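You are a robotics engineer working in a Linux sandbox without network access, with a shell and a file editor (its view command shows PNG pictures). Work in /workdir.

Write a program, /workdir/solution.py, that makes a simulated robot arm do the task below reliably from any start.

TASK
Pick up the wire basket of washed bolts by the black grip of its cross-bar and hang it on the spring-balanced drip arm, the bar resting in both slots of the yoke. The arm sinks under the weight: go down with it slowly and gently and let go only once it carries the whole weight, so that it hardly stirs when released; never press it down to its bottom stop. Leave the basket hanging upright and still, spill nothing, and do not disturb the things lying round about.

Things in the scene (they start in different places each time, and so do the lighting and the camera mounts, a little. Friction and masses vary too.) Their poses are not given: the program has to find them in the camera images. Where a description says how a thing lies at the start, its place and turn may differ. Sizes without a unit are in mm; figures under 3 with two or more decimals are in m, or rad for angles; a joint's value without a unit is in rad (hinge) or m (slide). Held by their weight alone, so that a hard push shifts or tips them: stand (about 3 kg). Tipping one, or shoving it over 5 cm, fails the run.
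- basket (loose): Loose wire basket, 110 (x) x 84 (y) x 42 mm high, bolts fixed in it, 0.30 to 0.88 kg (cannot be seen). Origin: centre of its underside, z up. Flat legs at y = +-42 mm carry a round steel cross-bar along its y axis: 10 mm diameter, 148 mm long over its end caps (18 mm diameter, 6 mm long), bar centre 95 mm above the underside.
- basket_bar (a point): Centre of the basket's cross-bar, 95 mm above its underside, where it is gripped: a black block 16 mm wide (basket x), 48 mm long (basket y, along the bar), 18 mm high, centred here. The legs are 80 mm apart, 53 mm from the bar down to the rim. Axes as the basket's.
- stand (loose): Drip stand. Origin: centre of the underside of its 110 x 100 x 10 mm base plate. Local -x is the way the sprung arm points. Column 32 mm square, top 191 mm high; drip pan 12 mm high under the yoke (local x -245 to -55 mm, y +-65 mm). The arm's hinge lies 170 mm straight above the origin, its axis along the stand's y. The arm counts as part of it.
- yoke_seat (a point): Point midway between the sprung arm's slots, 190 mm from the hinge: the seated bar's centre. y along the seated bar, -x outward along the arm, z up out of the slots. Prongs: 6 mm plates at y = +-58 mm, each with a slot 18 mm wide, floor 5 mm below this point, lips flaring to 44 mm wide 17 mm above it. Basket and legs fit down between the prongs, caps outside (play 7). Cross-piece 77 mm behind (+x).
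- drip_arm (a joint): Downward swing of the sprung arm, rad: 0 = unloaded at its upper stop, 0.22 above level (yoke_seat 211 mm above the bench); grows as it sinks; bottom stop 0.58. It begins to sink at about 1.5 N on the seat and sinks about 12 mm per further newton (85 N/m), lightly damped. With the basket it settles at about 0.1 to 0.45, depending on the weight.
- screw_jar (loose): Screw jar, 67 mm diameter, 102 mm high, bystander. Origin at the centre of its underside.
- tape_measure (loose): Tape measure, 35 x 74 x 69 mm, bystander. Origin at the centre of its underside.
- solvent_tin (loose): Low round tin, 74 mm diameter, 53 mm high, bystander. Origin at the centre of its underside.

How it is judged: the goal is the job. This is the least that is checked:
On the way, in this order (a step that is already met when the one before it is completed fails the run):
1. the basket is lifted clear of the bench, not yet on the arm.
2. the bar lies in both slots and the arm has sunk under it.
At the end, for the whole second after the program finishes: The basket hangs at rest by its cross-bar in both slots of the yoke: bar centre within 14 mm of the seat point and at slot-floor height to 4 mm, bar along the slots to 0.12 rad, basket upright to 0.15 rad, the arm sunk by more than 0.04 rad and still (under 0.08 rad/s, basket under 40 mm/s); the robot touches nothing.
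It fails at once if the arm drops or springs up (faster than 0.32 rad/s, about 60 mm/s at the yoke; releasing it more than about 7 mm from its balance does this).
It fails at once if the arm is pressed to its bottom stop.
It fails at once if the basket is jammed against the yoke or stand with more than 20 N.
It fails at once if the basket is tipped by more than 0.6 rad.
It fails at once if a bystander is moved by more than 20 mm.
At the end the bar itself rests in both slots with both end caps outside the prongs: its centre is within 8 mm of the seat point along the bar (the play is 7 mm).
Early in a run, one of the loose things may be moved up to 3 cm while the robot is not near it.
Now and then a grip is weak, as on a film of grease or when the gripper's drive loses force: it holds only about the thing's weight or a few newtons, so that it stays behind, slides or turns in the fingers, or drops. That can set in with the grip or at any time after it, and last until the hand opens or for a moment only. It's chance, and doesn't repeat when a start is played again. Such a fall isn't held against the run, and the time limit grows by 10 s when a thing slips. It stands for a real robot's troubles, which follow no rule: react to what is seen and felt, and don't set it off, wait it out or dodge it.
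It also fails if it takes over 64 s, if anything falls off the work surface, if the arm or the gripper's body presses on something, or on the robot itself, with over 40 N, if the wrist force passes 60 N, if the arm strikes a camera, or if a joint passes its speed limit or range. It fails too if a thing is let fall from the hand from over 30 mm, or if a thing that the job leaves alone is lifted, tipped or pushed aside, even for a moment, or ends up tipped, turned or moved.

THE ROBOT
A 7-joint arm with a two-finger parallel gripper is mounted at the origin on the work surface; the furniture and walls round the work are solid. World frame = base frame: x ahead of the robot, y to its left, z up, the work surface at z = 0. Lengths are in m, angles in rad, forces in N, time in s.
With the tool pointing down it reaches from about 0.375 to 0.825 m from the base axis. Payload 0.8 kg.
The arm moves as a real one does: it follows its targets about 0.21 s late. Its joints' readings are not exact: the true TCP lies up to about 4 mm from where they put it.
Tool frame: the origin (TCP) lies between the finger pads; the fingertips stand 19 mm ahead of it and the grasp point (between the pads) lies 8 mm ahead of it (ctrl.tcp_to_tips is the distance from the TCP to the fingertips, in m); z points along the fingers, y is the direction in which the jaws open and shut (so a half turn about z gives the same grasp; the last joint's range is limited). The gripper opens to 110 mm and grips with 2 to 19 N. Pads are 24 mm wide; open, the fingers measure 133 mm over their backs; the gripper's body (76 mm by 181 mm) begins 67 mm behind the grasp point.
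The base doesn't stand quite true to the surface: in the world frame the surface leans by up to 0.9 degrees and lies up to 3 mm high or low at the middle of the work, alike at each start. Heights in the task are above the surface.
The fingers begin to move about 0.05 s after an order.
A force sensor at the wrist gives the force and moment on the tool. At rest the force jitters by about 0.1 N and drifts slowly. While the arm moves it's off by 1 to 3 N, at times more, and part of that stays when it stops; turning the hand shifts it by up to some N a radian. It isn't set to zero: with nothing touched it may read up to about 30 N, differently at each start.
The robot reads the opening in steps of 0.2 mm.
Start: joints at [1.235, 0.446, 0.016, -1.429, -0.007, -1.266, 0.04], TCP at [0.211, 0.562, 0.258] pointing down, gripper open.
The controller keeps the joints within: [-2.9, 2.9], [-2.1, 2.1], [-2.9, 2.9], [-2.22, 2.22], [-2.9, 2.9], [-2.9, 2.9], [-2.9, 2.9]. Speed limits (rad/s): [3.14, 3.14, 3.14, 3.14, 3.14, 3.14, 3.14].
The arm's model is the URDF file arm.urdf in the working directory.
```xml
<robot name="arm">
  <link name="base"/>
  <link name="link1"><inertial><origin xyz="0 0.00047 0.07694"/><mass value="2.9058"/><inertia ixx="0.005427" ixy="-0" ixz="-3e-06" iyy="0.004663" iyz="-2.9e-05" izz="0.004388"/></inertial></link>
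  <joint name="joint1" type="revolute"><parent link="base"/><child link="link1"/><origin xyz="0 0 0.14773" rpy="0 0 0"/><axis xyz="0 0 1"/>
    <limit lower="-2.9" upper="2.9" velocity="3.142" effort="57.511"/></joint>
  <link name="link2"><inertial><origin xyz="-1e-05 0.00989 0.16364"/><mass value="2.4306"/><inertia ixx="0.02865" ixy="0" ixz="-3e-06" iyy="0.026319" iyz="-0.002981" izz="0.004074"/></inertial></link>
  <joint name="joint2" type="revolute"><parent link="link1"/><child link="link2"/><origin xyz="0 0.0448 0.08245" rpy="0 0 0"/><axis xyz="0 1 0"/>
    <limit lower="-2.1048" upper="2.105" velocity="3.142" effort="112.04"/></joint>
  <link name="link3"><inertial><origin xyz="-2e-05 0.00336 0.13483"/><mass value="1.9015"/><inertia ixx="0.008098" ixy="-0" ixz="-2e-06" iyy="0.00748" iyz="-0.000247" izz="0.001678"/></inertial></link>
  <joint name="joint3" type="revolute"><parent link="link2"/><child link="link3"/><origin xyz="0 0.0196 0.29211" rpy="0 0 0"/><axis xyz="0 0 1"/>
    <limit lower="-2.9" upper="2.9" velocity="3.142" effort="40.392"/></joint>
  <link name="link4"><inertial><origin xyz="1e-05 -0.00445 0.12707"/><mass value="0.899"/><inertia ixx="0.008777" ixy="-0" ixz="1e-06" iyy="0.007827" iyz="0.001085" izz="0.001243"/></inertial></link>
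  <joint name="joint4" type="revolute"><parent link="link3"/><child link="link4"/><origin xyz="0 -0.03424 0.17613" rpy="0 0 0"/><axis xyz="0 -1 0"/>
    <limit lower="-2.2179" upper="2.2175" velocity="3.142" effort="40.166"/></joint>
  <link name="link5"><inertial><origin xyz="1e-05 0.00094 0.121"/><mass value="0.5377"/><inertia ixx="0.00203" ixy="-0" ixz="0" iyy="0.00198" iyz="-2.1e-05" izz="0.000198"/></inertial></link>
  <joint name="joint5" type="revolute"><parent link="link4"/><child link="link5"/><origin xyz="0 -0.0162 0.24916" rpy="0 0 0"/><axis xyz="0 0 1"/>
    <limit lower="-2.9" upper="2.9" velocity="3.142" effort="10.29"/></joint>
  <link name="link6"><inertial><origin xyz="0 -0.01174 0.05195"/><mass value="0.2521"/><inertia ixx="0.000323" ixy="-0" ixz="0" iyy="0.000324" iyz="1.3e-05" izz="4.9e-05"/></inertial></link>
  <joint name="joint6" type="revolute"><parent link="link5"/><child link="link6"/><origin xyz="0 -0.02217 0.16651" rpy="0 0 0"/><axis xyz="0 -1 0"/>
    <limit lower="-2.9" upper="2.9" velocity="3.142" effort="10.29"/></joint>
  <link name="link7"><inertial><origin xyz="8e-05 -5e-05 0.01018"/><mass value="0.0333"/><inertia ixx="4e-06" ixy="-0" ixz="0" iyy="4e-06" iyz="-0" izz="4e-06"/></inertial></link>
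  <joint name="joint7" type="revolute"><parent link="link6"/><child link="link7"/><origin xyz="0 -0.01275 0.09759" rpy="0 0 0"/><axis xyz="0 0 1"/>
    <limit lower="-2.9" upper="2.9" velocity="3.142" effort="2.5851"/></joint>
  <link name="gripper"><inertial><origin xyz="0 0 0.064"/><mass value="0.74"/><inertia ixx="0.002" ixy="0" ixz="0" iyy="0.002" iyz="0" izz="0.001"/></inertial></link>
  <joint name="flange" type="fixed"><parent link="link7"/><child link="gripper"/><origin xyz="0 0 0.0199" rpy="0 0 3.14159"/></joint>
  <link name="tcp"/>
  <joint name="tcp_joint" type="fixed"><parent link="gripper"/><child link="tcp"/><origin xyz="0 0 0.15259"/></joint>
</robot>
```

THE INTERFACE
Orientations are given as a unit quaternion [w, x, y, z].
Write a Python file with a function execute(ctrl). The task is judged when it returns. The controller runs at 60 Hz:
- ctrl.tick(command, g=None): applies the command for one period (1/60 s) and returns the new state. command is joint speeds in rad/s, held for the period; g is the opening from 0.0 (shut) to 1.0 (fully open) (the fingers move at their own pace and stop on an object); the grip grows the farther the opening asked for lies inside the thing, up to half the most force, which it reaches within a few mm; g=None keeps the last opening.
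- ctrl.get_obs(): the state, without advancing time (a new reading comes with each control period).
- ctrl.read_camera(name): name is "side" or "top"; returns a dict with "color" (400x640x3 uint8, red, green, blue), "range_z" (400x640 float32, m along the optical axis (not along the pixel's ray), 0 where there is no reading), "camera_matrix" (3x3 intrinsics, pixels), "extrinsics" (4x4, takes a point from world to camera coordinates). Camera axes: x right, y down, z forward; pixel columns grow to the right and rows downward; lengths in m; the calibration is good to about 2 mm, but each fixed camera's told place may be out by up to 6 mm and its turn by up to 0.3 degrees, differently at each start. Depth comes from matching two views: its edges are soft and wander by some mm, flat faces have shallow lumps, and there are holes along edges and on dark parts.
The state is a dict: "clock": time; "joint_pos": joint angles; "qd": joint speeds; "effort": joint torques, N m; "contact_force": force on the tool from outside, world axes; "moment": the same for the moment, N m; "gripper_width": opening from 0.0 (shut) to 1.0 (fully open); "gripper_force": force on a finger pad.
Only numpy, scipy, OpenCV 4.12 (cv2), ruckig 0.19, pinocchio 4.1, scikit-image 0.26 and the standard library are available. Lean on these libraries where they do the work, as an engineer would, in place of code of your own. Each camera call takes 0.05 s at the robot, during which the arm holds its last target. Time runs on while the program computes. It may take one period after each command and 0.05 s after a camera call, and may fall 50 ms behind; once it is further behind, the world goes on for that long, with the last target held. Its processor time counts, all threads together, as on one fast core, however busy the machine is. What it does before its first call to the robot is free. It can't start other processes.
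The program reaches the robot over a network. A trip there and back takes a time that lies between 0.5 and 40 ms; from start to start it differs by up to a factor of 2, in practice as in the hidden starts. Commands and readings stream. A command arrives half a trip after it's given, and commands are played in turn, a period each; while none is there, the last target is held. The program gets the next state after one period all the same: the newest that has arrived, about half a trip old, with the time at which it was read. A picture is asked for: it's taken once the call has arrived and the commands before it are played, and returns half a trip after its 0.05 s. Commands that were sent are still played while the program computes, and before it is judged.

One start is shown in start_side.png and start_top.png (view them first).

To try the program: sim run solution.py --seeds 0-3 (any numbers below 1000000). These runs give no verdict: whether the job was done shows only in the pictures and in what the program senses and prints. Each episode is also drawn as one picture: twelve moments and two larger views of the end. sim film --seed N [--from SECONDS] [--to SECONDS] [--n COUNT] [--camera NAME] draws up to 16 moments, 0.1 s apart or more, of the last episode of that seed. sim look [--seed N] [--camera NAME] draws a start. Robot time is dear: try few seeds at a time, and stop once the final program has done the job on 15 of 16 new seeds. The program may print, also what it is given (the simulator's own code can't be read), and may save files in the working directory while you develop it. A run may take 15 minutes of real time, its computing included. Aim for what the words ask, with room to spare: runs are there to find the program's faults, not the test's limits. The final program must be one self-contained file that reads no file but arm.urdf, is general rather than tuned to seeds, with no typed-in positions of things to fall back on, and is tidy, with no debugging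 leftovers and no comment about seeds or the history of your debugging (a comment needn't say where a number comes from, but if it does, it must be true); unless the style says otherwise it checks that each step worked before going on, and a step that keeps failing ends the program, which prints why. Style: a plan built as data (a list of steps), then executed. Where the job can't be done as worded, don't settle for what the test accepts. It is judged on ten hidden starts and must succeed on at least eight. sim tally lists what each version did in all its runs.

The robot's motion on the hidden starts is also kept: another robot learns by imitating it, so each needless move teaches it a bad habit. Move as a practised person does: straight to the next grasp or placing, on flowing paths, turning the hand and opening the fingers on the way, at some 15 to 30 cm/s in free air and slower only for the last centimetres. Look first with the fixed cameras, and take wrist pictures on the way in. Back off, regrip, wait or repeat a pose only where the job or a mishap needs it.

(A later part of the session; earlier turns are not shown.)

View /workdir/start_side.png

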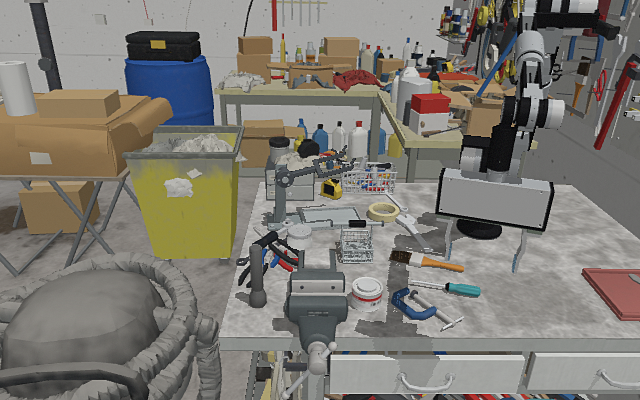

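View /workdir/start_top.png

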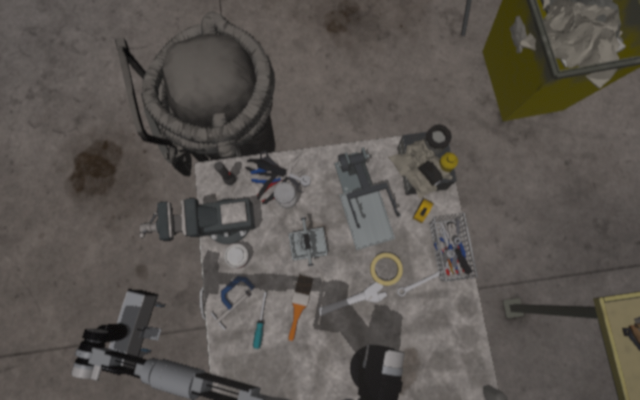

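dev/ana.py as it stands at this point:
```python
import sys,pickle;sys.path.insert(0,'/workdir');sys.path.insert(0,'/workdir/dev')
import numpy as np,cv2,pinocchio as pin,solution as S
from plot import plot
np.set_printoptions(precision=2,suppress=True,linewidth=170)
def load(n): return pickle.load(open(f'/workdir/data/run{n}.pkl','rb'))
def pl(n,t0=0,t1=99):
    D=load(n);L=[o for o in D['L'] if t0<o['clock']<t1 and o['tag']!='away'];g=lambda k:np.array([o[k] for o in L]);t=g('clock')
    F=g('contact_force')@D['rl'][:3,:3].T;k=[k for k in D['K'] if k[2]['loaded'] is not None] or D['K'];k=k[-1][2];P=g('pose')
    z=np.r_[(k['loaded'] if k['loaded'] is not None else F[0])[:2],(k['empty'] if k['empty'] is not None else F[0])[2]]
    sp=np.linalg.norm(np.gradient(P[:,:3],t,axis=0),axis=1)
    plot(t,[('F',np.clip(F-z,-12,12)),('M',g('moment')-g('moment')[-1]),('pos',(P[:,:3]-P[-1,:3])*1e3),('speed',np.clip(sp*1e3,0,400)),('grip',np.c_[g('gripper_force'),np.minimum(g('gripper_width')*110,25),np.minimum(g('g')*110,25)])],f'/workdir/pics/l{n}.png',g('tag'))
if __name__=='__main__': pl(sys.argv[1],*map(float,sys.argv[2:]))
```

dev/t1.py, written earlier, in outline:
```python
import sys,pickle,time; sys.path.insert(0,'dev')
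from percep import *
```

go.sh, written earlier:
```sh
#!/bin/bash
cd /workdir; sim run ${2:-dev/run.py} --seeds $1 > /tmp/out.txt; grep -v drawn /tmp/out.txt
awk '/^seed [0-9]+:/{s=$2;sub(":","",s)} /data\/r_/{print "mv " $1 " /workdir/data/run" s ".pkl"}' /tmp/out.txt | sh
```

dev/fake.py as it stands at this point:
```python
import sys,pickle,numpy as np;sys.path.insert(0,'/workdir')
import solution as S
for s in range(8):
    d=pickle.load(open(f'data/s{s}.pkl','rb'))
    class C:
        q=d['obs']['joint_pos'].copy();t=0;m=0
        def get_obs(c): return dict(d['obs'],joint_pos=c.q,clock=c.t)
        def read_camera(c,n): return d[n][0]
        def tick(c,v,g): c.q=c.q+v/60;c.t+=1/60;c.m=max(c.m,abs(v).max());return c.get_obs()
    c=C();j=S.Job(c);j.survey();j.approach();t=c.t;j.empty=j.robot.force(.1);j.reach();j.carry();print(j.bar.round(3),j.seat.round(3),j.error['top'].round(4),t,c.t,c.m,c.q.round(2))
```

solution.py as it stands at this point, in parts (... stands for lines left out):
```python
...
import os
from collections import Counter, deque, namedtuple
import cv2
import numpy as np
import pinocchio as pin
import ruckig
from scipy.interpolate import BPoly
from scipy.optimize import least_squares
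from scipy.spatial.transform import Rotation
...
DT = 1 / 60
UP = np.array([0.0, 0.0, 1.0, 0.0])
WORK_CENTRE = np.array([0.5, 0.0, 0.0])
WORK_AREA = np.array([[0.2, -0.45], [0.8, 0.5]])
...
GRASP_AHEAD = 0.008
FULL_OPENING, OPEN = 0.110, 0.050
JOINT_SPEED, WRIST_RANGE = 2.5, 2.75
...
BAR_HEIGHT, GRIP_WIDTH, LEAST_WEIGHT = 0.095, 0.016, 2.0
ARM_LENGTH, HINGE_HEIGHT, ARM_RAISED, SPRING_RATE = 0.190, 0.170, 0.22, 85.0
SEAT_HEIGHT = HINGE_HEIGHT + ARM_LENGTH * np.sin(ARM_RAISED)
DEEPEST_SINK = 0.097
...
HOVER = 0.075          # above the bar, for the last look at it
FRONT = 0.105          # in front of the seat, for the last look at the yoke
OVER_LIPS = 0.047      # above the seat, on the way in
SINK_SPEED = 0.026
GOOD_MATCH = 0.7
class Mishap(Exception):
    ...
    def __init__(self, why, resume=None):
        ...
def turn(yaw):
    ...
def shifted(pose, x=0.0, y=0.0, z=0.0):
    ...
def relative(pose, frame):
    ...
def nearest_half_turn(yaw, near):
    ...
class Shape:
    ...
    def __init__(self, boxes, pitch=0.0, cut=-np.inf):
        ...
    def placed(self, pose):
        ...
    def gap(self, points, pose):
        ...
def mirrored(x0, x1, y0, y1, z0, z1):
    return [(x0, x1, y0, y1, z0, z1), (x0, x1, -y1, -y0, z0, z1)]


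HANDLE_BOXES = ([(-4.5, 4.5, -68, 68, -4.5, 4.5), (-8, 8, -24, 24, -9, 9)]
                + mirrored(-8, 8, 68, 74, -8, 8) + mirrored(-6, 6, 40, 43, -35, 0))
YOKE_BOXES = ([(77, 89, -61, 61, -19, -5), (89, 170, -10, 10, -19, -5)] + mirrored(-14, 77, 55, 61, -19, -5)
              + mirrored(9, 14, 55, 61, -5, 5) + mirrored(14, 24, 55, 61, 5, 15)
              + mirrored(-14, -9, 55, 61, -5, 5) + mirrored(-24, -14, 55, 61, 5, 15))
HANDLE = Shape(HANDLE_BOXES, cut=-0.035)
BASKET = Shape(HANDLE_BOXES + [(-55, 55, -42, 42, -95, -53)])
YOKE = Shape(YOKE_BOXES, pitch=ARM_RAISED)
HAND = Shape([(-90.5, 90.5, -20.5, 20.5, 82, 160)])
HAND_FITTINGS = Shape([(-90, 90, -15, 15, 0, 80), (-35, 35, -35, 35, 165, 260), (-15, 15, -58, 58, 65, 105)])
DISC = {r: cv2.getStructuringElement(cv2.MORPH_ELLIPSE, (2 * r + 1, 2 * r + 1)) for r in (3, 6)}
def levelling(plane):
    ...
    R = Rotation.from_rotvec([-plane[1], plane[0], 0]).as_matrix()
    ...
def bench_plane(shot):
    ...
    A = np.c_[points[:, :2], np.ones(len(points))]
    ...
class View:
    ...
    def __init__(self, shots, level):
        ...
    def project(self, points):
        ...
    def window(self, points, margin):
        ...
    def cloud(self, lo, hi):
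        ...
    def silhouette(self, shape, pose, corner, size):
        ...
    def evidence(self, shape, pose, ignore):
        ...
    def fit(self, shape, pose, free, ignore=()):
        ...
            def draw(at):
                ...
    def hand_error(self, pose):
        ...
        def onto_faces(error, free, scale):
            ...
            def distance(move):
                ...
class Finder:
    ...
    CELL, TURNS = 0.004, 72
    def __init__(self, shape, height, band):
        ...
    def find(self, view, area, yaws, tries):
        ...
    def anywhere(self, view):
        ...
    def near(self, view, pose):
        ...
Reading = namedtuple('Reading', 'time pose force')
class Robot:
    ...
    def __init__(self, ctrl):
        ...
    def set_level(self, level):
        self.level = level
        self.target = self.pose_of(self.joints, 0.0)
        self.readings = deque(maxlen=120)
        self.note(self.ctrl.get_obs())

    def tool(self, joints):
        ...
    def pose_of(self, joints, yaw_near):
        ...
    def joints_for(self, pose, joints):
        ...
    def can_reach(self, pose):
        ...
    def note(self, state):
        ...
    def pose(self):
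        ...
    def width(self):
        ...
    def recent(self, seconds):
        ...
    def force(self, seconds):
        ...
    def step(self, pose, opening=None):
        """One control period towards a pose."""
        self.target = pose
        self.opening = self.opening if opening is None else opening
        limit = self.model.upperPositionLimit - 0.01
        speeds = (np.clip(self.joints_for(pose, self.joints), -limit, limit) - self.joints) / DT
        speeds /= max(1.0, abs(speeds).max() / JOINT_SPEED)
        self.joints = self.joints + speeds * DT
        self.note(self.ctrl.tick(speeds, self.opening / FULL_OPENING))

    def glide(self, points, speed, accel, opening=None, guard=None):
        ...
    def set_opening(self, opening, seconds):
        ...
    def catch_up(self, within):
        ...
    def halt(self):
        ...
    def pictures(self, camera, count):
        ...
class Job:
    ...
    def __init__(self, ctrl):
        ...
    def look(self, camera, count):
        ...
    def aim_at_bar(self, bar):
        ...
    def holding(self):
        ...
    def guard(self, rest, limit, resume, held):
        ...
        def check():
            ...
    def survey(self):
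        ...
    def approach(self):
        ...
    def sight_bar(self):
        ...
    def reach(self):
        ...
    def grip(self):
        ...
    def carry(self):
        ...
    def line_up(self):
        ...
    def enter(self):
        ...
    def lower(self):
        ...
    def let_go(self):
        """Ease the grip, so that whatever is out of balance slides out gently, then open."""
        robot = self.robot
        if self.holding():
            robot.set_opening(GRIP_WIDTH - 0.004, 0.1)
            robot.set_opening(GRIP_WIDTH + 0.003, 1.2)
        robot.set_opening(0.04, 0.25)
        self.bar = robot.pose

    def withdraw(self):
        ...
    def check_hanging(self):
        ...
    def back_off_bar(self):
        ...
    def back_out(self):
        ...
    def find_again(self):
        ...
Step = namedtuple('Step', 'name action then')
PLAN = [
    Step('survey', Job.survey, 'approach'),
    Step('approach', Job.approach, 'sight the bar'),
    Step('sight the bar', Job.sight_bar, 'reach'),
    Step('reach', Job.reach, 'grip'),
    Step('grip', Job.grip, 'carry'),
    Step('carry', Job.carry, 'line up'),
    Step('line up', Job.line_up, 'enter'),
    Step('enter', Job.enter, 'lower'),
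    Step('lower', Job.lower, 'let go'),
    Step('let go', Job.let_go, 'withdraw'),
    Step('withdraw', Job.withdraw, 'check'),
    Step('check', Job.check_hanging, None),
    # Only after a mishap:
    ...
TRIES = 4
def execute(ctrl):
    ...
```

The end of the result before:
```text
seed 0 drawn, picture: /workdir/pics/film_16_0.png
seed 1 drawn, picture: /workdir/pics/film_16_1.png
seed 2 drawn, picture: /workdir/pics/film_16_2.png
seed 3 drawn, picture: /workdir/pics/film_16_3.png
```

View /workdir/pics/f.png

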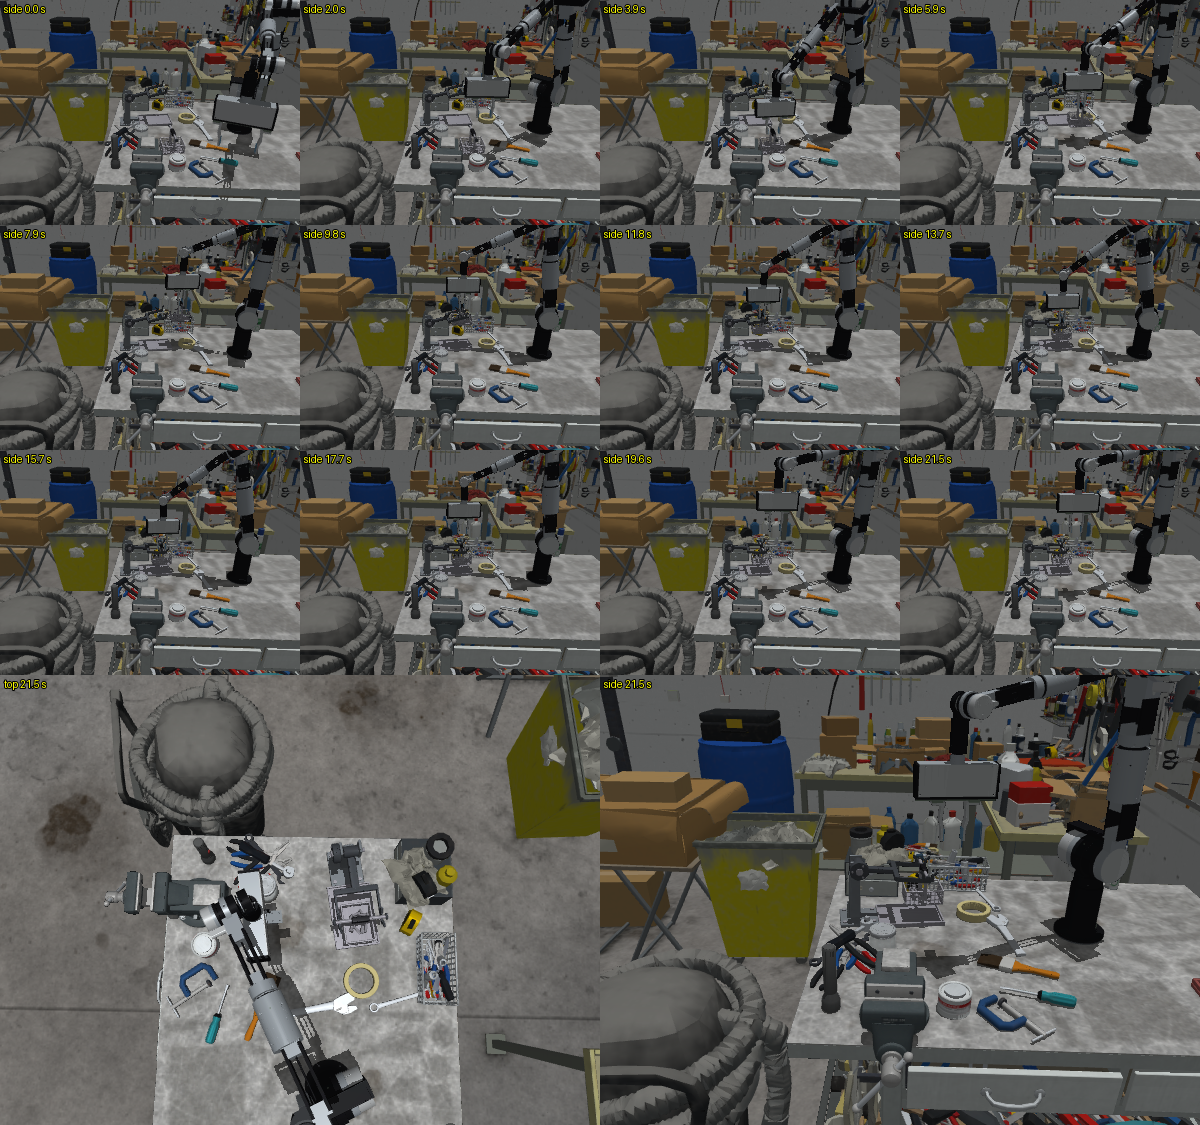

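```bash
cd /workdir; cat > dev/fin.py <<'E'
from ana import *
from t1 import over
def rep(n,ims):
    D=load(n);K={k[0]:k for k in D['K']};lv={c:pin.SE3(m) for c,m in D['level'].items()}
    sh=lambda tag,c:[i[2] for i in D['I'] if i[0]==tag and i[1]==c]
    if 'let go' not in K: print(n,'no release');return
    k=K['let go'][2];e=k['error']['top']
    vy=S.View(sh('line up','top')[-3:],lv['top']);y,_=vy.fit(S.YOKE,k['seat']+e,[0,1,3]);y[2]=S.SEAT_HEIGHT;y,_=vy.fit(S.YOKE,y,[0,1,3])
    v=S.View(sh('away','top'),lv['top']);h=k['pose']+e;h[2]=S.SEAT_HEIGHT+k['pose'][2]-k['seat'][2]
    b,q=v.fit(S.BASKET,h,[0,1])
    # black block in colour
    g=np.mean([s['color'].mean(-1) for s in sh('away','top')],0).astype('f4');BL=S.Shape([(-8,8,-24,24,-9,9)]);c,r,_=v.window(BL.placed(b),7);w=g[c[1]:c[1]+r.shape[0],c[0]:c[0]+r.shape[1]]
    best=min((np.corrcoef(v.silhouette(BL,p,c,w.shape).ravel(),np.minimum(w,np.percentile(w,35)).ravel())[0,1],i,j) for i in range(-5,6) for j in np.arange(-8,8.1,.5) for p in [S.shifted(b,i*1e-3,j*1e-3)])
    bc=S.shifted(b,best[1]*1e-3,best[2]*1e-3)
    a=np.arcsin((h[2]-.17)/.19);ys=S.shifted(y,x=.19*(np.cos(.22)-np.cos(a)),z=h[2]-y[2])
    # stillness: vertical image shift of the basket between side frames
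    fr=sh('after','side');vs=S.View(fr,lv['side']);u=vs.project(h[:3]-e[:3]+k['error']['side'][:3]+[0,0,-.05]).astype(int)
    G=np.array([cv2.GaussianBlur(f['color'].mean(-1).astype('f4'),(0,0),1.2)[u[1]-20:u[1]+22,u[0]-22:u[0]+22] for f in fr]);M=G.mean(0);gy,gx=np.gradient(M);A=np.c_[gx.ravel(),gy.ravel()]
    sft=np.array([np.linalg.lstsq(A,(x-M).ravel(),rcond=None)[0] for x in G])*3.1
    F=lambda tag:np.array([o['contact_force'] for o in D['L'] if o['tag']==tag])@D['rl'][2,:3]
    t=np.array([o['clock'] for o in D['L'] if o['tag']=='let go'])
    print(n,'off depth',S.relative(b,ys)[:2]*1e3,'colour',S.relative(bc,ys)[:2]*1e3,'q %.2f'%q,'swing pp mm',np.ptp(sft,axis=0),'Fz held-free %.2f empty-free %.2f'%(F('let go')[:15].mean()-F('let go')[-15:].mean(),k['empty'][2]-F('let go')[-15:].mean()),'W %.1f arm %.2f'%(k['empty'][2]-k['loaded'][2],.22-a),'mishaps',len(D['K'])-12,'\n     dtop',e[:3]*1e3,'dside',k['error']['side'][:3]*1e3, 'end %.1f'%D['K'][-1][1])
    ims.append(np.vstack([over(sh('away','top')[0],v,[(S.HANDLE,bc)],h[:3],5,38),over(fr[0],vs,[],h[:3]-e[:3]+k['error']['side'][:3]+[.02,0,-.02],5,38)]))
ims=[]
for n in sys.argv[1:]: rep(n,ims)
while len(ims)%4: ims.append(ims[0]*0)
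cv2.imwrite('/workdir/pics/a.png',np.vstack([np.hstack(ims[i:i+4]) for i in range(0,len(ims),4)]))
E
python3 dev/fin.py 0 1 2 3
```

View /workdir/pics/a.png

```text
0 off depth [-1.3 -0.6] colour [-5.3 -0.6] q 0.91 swing pp mm [0. 0.] Fz held-free 0.05 empty-free 0.15 W 3.5 arm 0.10 mishaps 0 
     dtop [11.2 -2.1 -0.6] dside [-0.1 -0.8 -0.7] end 15.8
1 off depth [-0.   0.9] colour [-3.  -0.6] q 0.89 swing pp mm [0. 0.] Fz held-free -0.17 empty-free 0.05 W 7.1 arm 0.32 mishaps 0 
     dtop [1.  4.9 1.5] dside [ 0.8 -5.2  0.4] end 17.2
2 off depth [2.2 0.3] colour [-2.8  1.2] q 0.90 swing pp mm [0. 0.] Fz held-free 0.03 empty-free 0.14 W 5.1 arm 0.20 mishaps 0 
     dtop [ 9.1 -3.   0.7] dside [6.6 2.5 1.1] end 16.0
3 off depth [0.7 0. ] colour [-3.3 -1. ] q 0.88 swing pp mm [0. 0.] Fz held-free 0.05 empty-free 0.05 W 7.1 arm 0.33 mishaps 0 
     dtop [ 2.5 -5.9  3. ] dside [0.2 0.2 5.2] end 16.9
```

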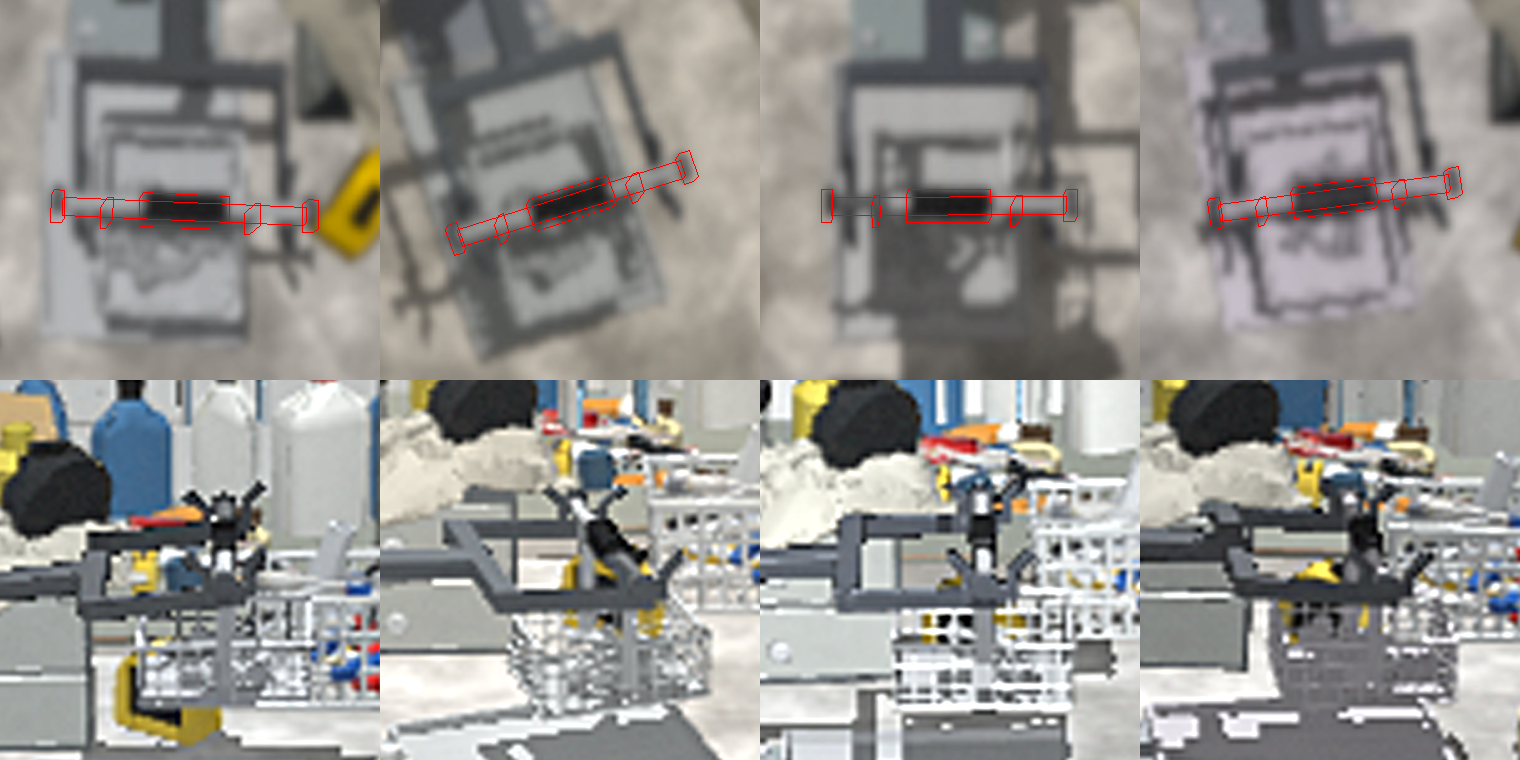

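```bash
cd /workdir; cat > dev/avg.py <<'E'
from ana import *
FY=S.Finder(S.YOKE,S.SEAT_HEIGHT,(-.05,.03));acc=[0,0,0];N=0;R=.00015
for s in range(8):
    d=pickle.load(open(f'data/s{s}.pkl','rb'));V={c:S.View(d[c],S.levelling(S.bench_plane(d[c][0]))) for c in('top','side')}
    y,_=FY.anywhere(V['top']);ys,_=V['side'].fit(S.YOKE,y,[0,1]);ys,_=V['side'].fit(S.YOKE,ys,[0,1])
    def samp(c,p,P):
        uv=V[c].project(P@S.YOKE.pitch.T@S.turn(p[3]).T+p[:3]).astype('f4');return cv2.remap(d[c][0]['color'][...,::-1].copy(),uv[...,0],uv[...,1],cv2.INTER_LINEAR).astype('f4')
    a,x=np.mgrid[.04:-.04:-R,-.05:.19:R]
    acc[0]+=samp('side',ys,np.dstack([x,x*0+.061,a]));acc[1]+=samp('side',ys,np.dstack([x,x*0-.055,a]));acc[2]+=samp('top',y,np.dstack([x,a-.045,x*0-.005]))
out=[]
for k,A in enumerate(acc):
    im=np.uint8(np.clip(A/8*1.5,0,255))
    for xx in range(-40,190,10): u=int((xx*1e-3+.05)/R);cv2.line(im,(u,0),(u,30 if xx else 530),(0,0,255));cv2.putText(im,str(xx),(u,45),0,.5,(0,0,255))
    if k<2:
        for b in S.YOKE.boxes: cv2.rectangle(im,(int((b[0,0]+.05)/R),int((.04-b[2,0])/R)),(int((b[0,1]+.05)/R),int((.04-b[2,1])/R)),(0,255,0))
    out.append(im)
cv2.imwrite('pics/a.png',np.vstack(out))
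E
python3 dev/avg.py
```

View /workdir/pics/a.png

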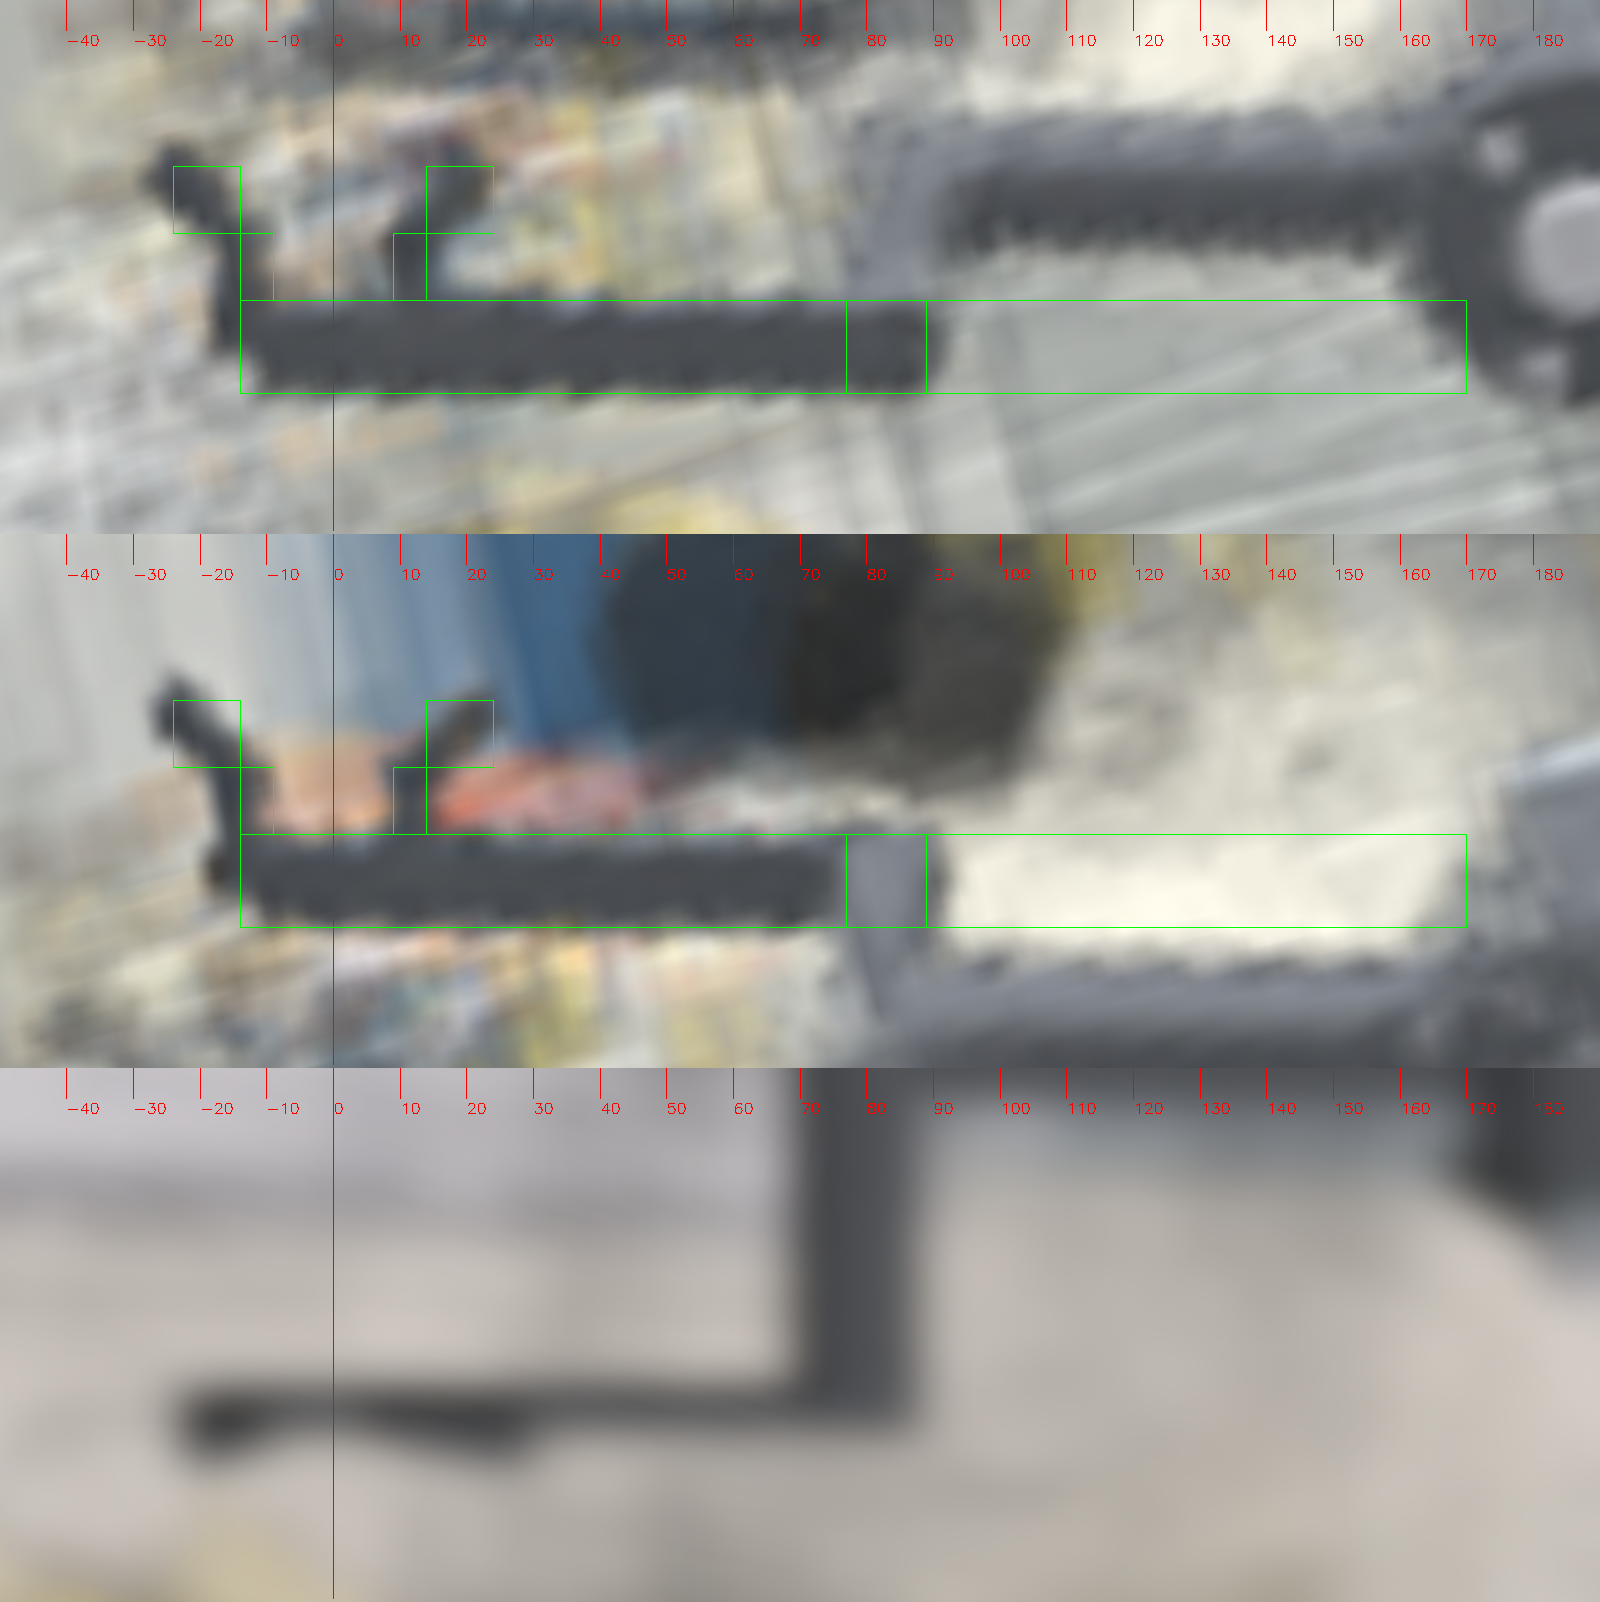

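```bash
cd /workdir; python3 - <<'E'
s=open('solution.py').read()
a=s.index('YOKE_BOXES =');b=s.index('HANDLE = ')
s=s[:a]+'''YOKE_BOXES = ([(77, 91, -61, 61, -19, -5), (91, 170, -10, 10, -19, -5)] + mirrored(-14, 77, 55, 61, -19, -5)
              + mirrored(9, 15, 55, 61, -5, 7) + mirrored(15, 25, 55, 61, 7, 17)
              + mirrored(-15, -9, 55, 61, -5, 7) + mirrored(-25, -15, 55, 61, 7, 17))
'''+s[b:]
s=s.replace('''        self.readings = deque(maxlen=120)
''','''        self.lean = self.joints - self.joints_for(self.target, self.joints)  # taken out over the next steps
        self.readings = deque(maxlen=120)
''')
s=s.replace('''        speeds = (np.clip(self.joints_for(pose, self.joints), -limit, limit) - self.joints) / DT
''','''        self.lean *= 0.95
        speeds = (np.clip(self.joints_for(pose, self.joints) + self.lean, -limit, limit) - self.joints) / DT
''')
s=s.replace('''            robot.set_opening(GRIP_WIDTH - 0.004, 0.1)
            robot.set_opening(GRIP_WIDTH + 0.003, 1.2)
''','''            held = robot.width
            robot.set_opening(held - 0.0006, 0.1)
            robot.set_opening(held + 0.0002, 0.7)
            robot.set_opening(held + 0.003, 0.4)
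''')
open('solution.py','w').write(s)
E
sed -i "s/'swing pp mm',np.ptp(sft,axis=0)/'swing pp um',np.ptp(sft,axis=0)*1e3/" dev/fin.py
dev/go.sh 4-11 | grep -v "end \|data/\|printed"; python3 dev/fin.py 4 5 6 7 8 9 10 11
```

```text
seed 4: ran (20.06 s, 0.36 s of it while the program computed)
  peaks (forces smoothed over 0.04 s; joint_speed as a share of its limit): {'wrist_N': 4.79, 'joint_speed': 0.27}
    line 0.8389720236654106 0.9666799026669931 [-0.14 -0.29  0.   -1.27] [-8.79 -0.15  0.  ]
    low 0.0010240222375514085 0.024751695206801455 -0.0007001211286281313 [ 0.55  0.88 -0.14] 3.8923524190905026
    The basket hangs on the drip arm.
seed 5: ran (20.42 s, 0.23 s of it while the program computed)
  peaks (forces smoothed over 0.04 s; joint_speed as a share of its limit): {'wrist_N': 5.09, 'joint_speed': 0.48}
    line 0.8188460160184954 0.9638987321361295 [-0.33  0.87  0.   -4.69] [-5.36 -0.72  0.  ]
    low 0.0019478723456623215 0.030375200955238935 0.0004754703714490969 [-0.01  1.02 -0.18] 4.5139100912200245
    The basket hangs on the drip arm.
seed 6: ran (21.22 s, 0.23 s of it while the program computed)
  peaks (forces smoothed over 0.04 s; joint_speed as a share of its limit): {'wrist_N': 7.44, 'joint_speed': 0.4}
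    line 0.829324198192031 0.9402422816965975 [ 0.05  0.17  0.   -3.11] [-5.24 -1.31  0.  ]
    low -0.0030861873904629578 0.054000004063455675 -0.001271466624157172 [ 0.53  0.55 -0.01] 6.2846426961741795
    The basket hangs on the drip arm.
seed 7: ran (21.11 s, 0.22 s of it while the program computed)
  peaks (forces smoothed over 0.04 s; joint_speed as a share of its limit): {'wrist_N': 6.74, 'joint_speed': 0.28}
    line 0.8245027030549333 0.980576393078215 [-0.33  0.07  0.   -6.63] [-2.91 -1.11  0.  ]
    low -0.0026931352038901124 0.04517997892911807 0.0004136910992519077 [ 0.65  1.17 -0.08] 5.935226173168443
    The basket hangs on the drip arm.
seed 8: ran (21.93 s, 0.27 s of it while the program computed)
  peaks (forces smoothed over 0.04 s; joint_speed as a share of its limit): {'wrist_N': 9.14, 'joint_speed': 0.29}
    line 0.8517169494924937 0.9779095633944617 [ -0.01   1.22   0.   -15.33] [-4.75  2.74  0.  ]
    low -0.002999905237910633 0.07017711886186773 -0.00162037427096685 [-0.93 -0.98 -0.3 ] 7.729702380636141
    The basket hangs on the drip arm.
seed 9: ran (22.49 s, 0.86 s of it while the program computed)
  peaks (forces smoothed over 0.04 s; joint_speed as a share of its limit): {'wrist_N': 5.33, 'joint_speed': 0.35}
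    0.2 s, survey: the basket or the yoke is not to be seen
    0.7 s, survey: the basket or the yoke is not to be seen
    1.2 s, survey: the basket or the yoke is not to be seen
    line 0.8265302195075664 0.9588289287587158 [ 0.32 -0.2   0.    2.25] [-5.23  0.32  0.  ]
    low 0.00016156085600116388 0.03441944320778123 0.00034101743540475104 [-0.12  1.01 -0.03] 4.8733683493792554
    The basket hangs on the drip arm.
seed 10: ran (20.02 s, 0.34 s of it while the program computed)
  peaks (forces smoothed over 0.04 s; joint_speed as a share of its limit): {'wrist_N': 5.02, 'joint_speed': 0.51}
    line 0.8346276727259851 0.9600396824234709 [ 0.8   0.03  0.   -6.07] [-6.37 -1.54  0.  ]
    low 0.0009282794936739391 0.028635183697377192 0.0003190576262181213 [ 0.91  0.41 -0.1 ] 4.503753365727821
    The basket hangs on the drip arm.
seed 11: ran (20.72 s, 0.28 s of it while the program computed)
  peaks (forces smoothed over 0.04 s; joint_speed as a share of its limit): {'wrist_N': 5.74, 'joint_speed': 0.39}
    line 0.8382365763150299 0.981013065930034 [ 0.78 -1.36  0.   13.41] [-4.57  1.28  0.  ]
    low -0.0017781830453206804 0.035359208243026546 -0.0004735953196825092 [ 0.67  0.81 -0.1 ] 5.046302092166818
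    The basket hangs on the drip arm.
8 run
4 off depth [-0.2  1. ] colour [-2.2  0.5] q 0.92 swing pp um [18.1  8.2] Fz held-free -0.29 empty-free -0.20 W 3.9 arm 0.12 mishaps 0 
     dtop [ 2.2  0.4 -4. ] dside [ 2.8 -5.8 -6.4] end 15.4
5 off depth [-0.7 -0.6] colour [-3.7 -1.1] q 0.91 swing pp um [7.7 5.5] Fz held-free -0.09 empty-free 0.08 W 4.5 arm 0.15 mishaps 0 
     dtop [ 6.4  0.1 -0.6] dside [ 1.1  0.  -3.3] end 15.8
6 off depth [-1.3  0.8] colour [-2.3 -0.2] q 0.89 swing pp um [14.1 17.8] Fz held-free -0.14 empty-free -0.18 W 6.3 arm 0.30 mishaps 0 
     dtop [ 5.8 -4.3  0.6] dside [-1.2  3.1  1.9] end 16.6
7 off depth [0.6 2.1] colour [-3.4  1.6] q 0.92 swing pp um [ 9.7 11.1] Fz held-free -0.11 empty-free -0.03 W 5.9 arm 0.25 mishaps 0 
     dtop [ 5.4 -2.   1.5] dside [0.3 1.3 1.7] end 16.3
8 off depth [-0.7  0.6] colour [-3.7 -1.4] q 0.84 swing pp um [21.8 13.9] Fz held-free -0.31 empty-free -0.07 W 7.7 arm 0.38 mishaps 0 
     dtop [ 3.6 -2.1  3.7] dside [-1.8 -9.   4.6] end 17.4
9 off depth [0.1 1.1] colour [-1.9  0.1] q 0.91 swing pp um [10.4  7.2] Fz held-free 0.07 empty-free 0.04 W 4.9 arm 0.18 mishaps 3 
     dtop [13.5 -0.  -3. ] dside [ 3.7 -0.1 -3.4] end 17.6
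10 off depth [ 0.3 -0.3] colour [-2.7  0.7] q 0.90 swing pp um [48.3 16.7] Fz held-free -0.15 empty-free -0.05 W 4.5 arm 0.15 mishaps 0 
     dtop [ 5.9 -0.1  2.3] dside [0.6 4.9 1.1] end 15.3
11 off depth [0.6 0.9] colour [-0.4  0.4] q 0.90 swing pp um [10.2 15.9] Fz held-free -0.23 empty-free -0.09 W 5.0 arm 0.19 mishaps 0 
     dtop [-3.8 -1.5 -0.1] dside [ 9.3 -6.3  0.9] end 16.1
```

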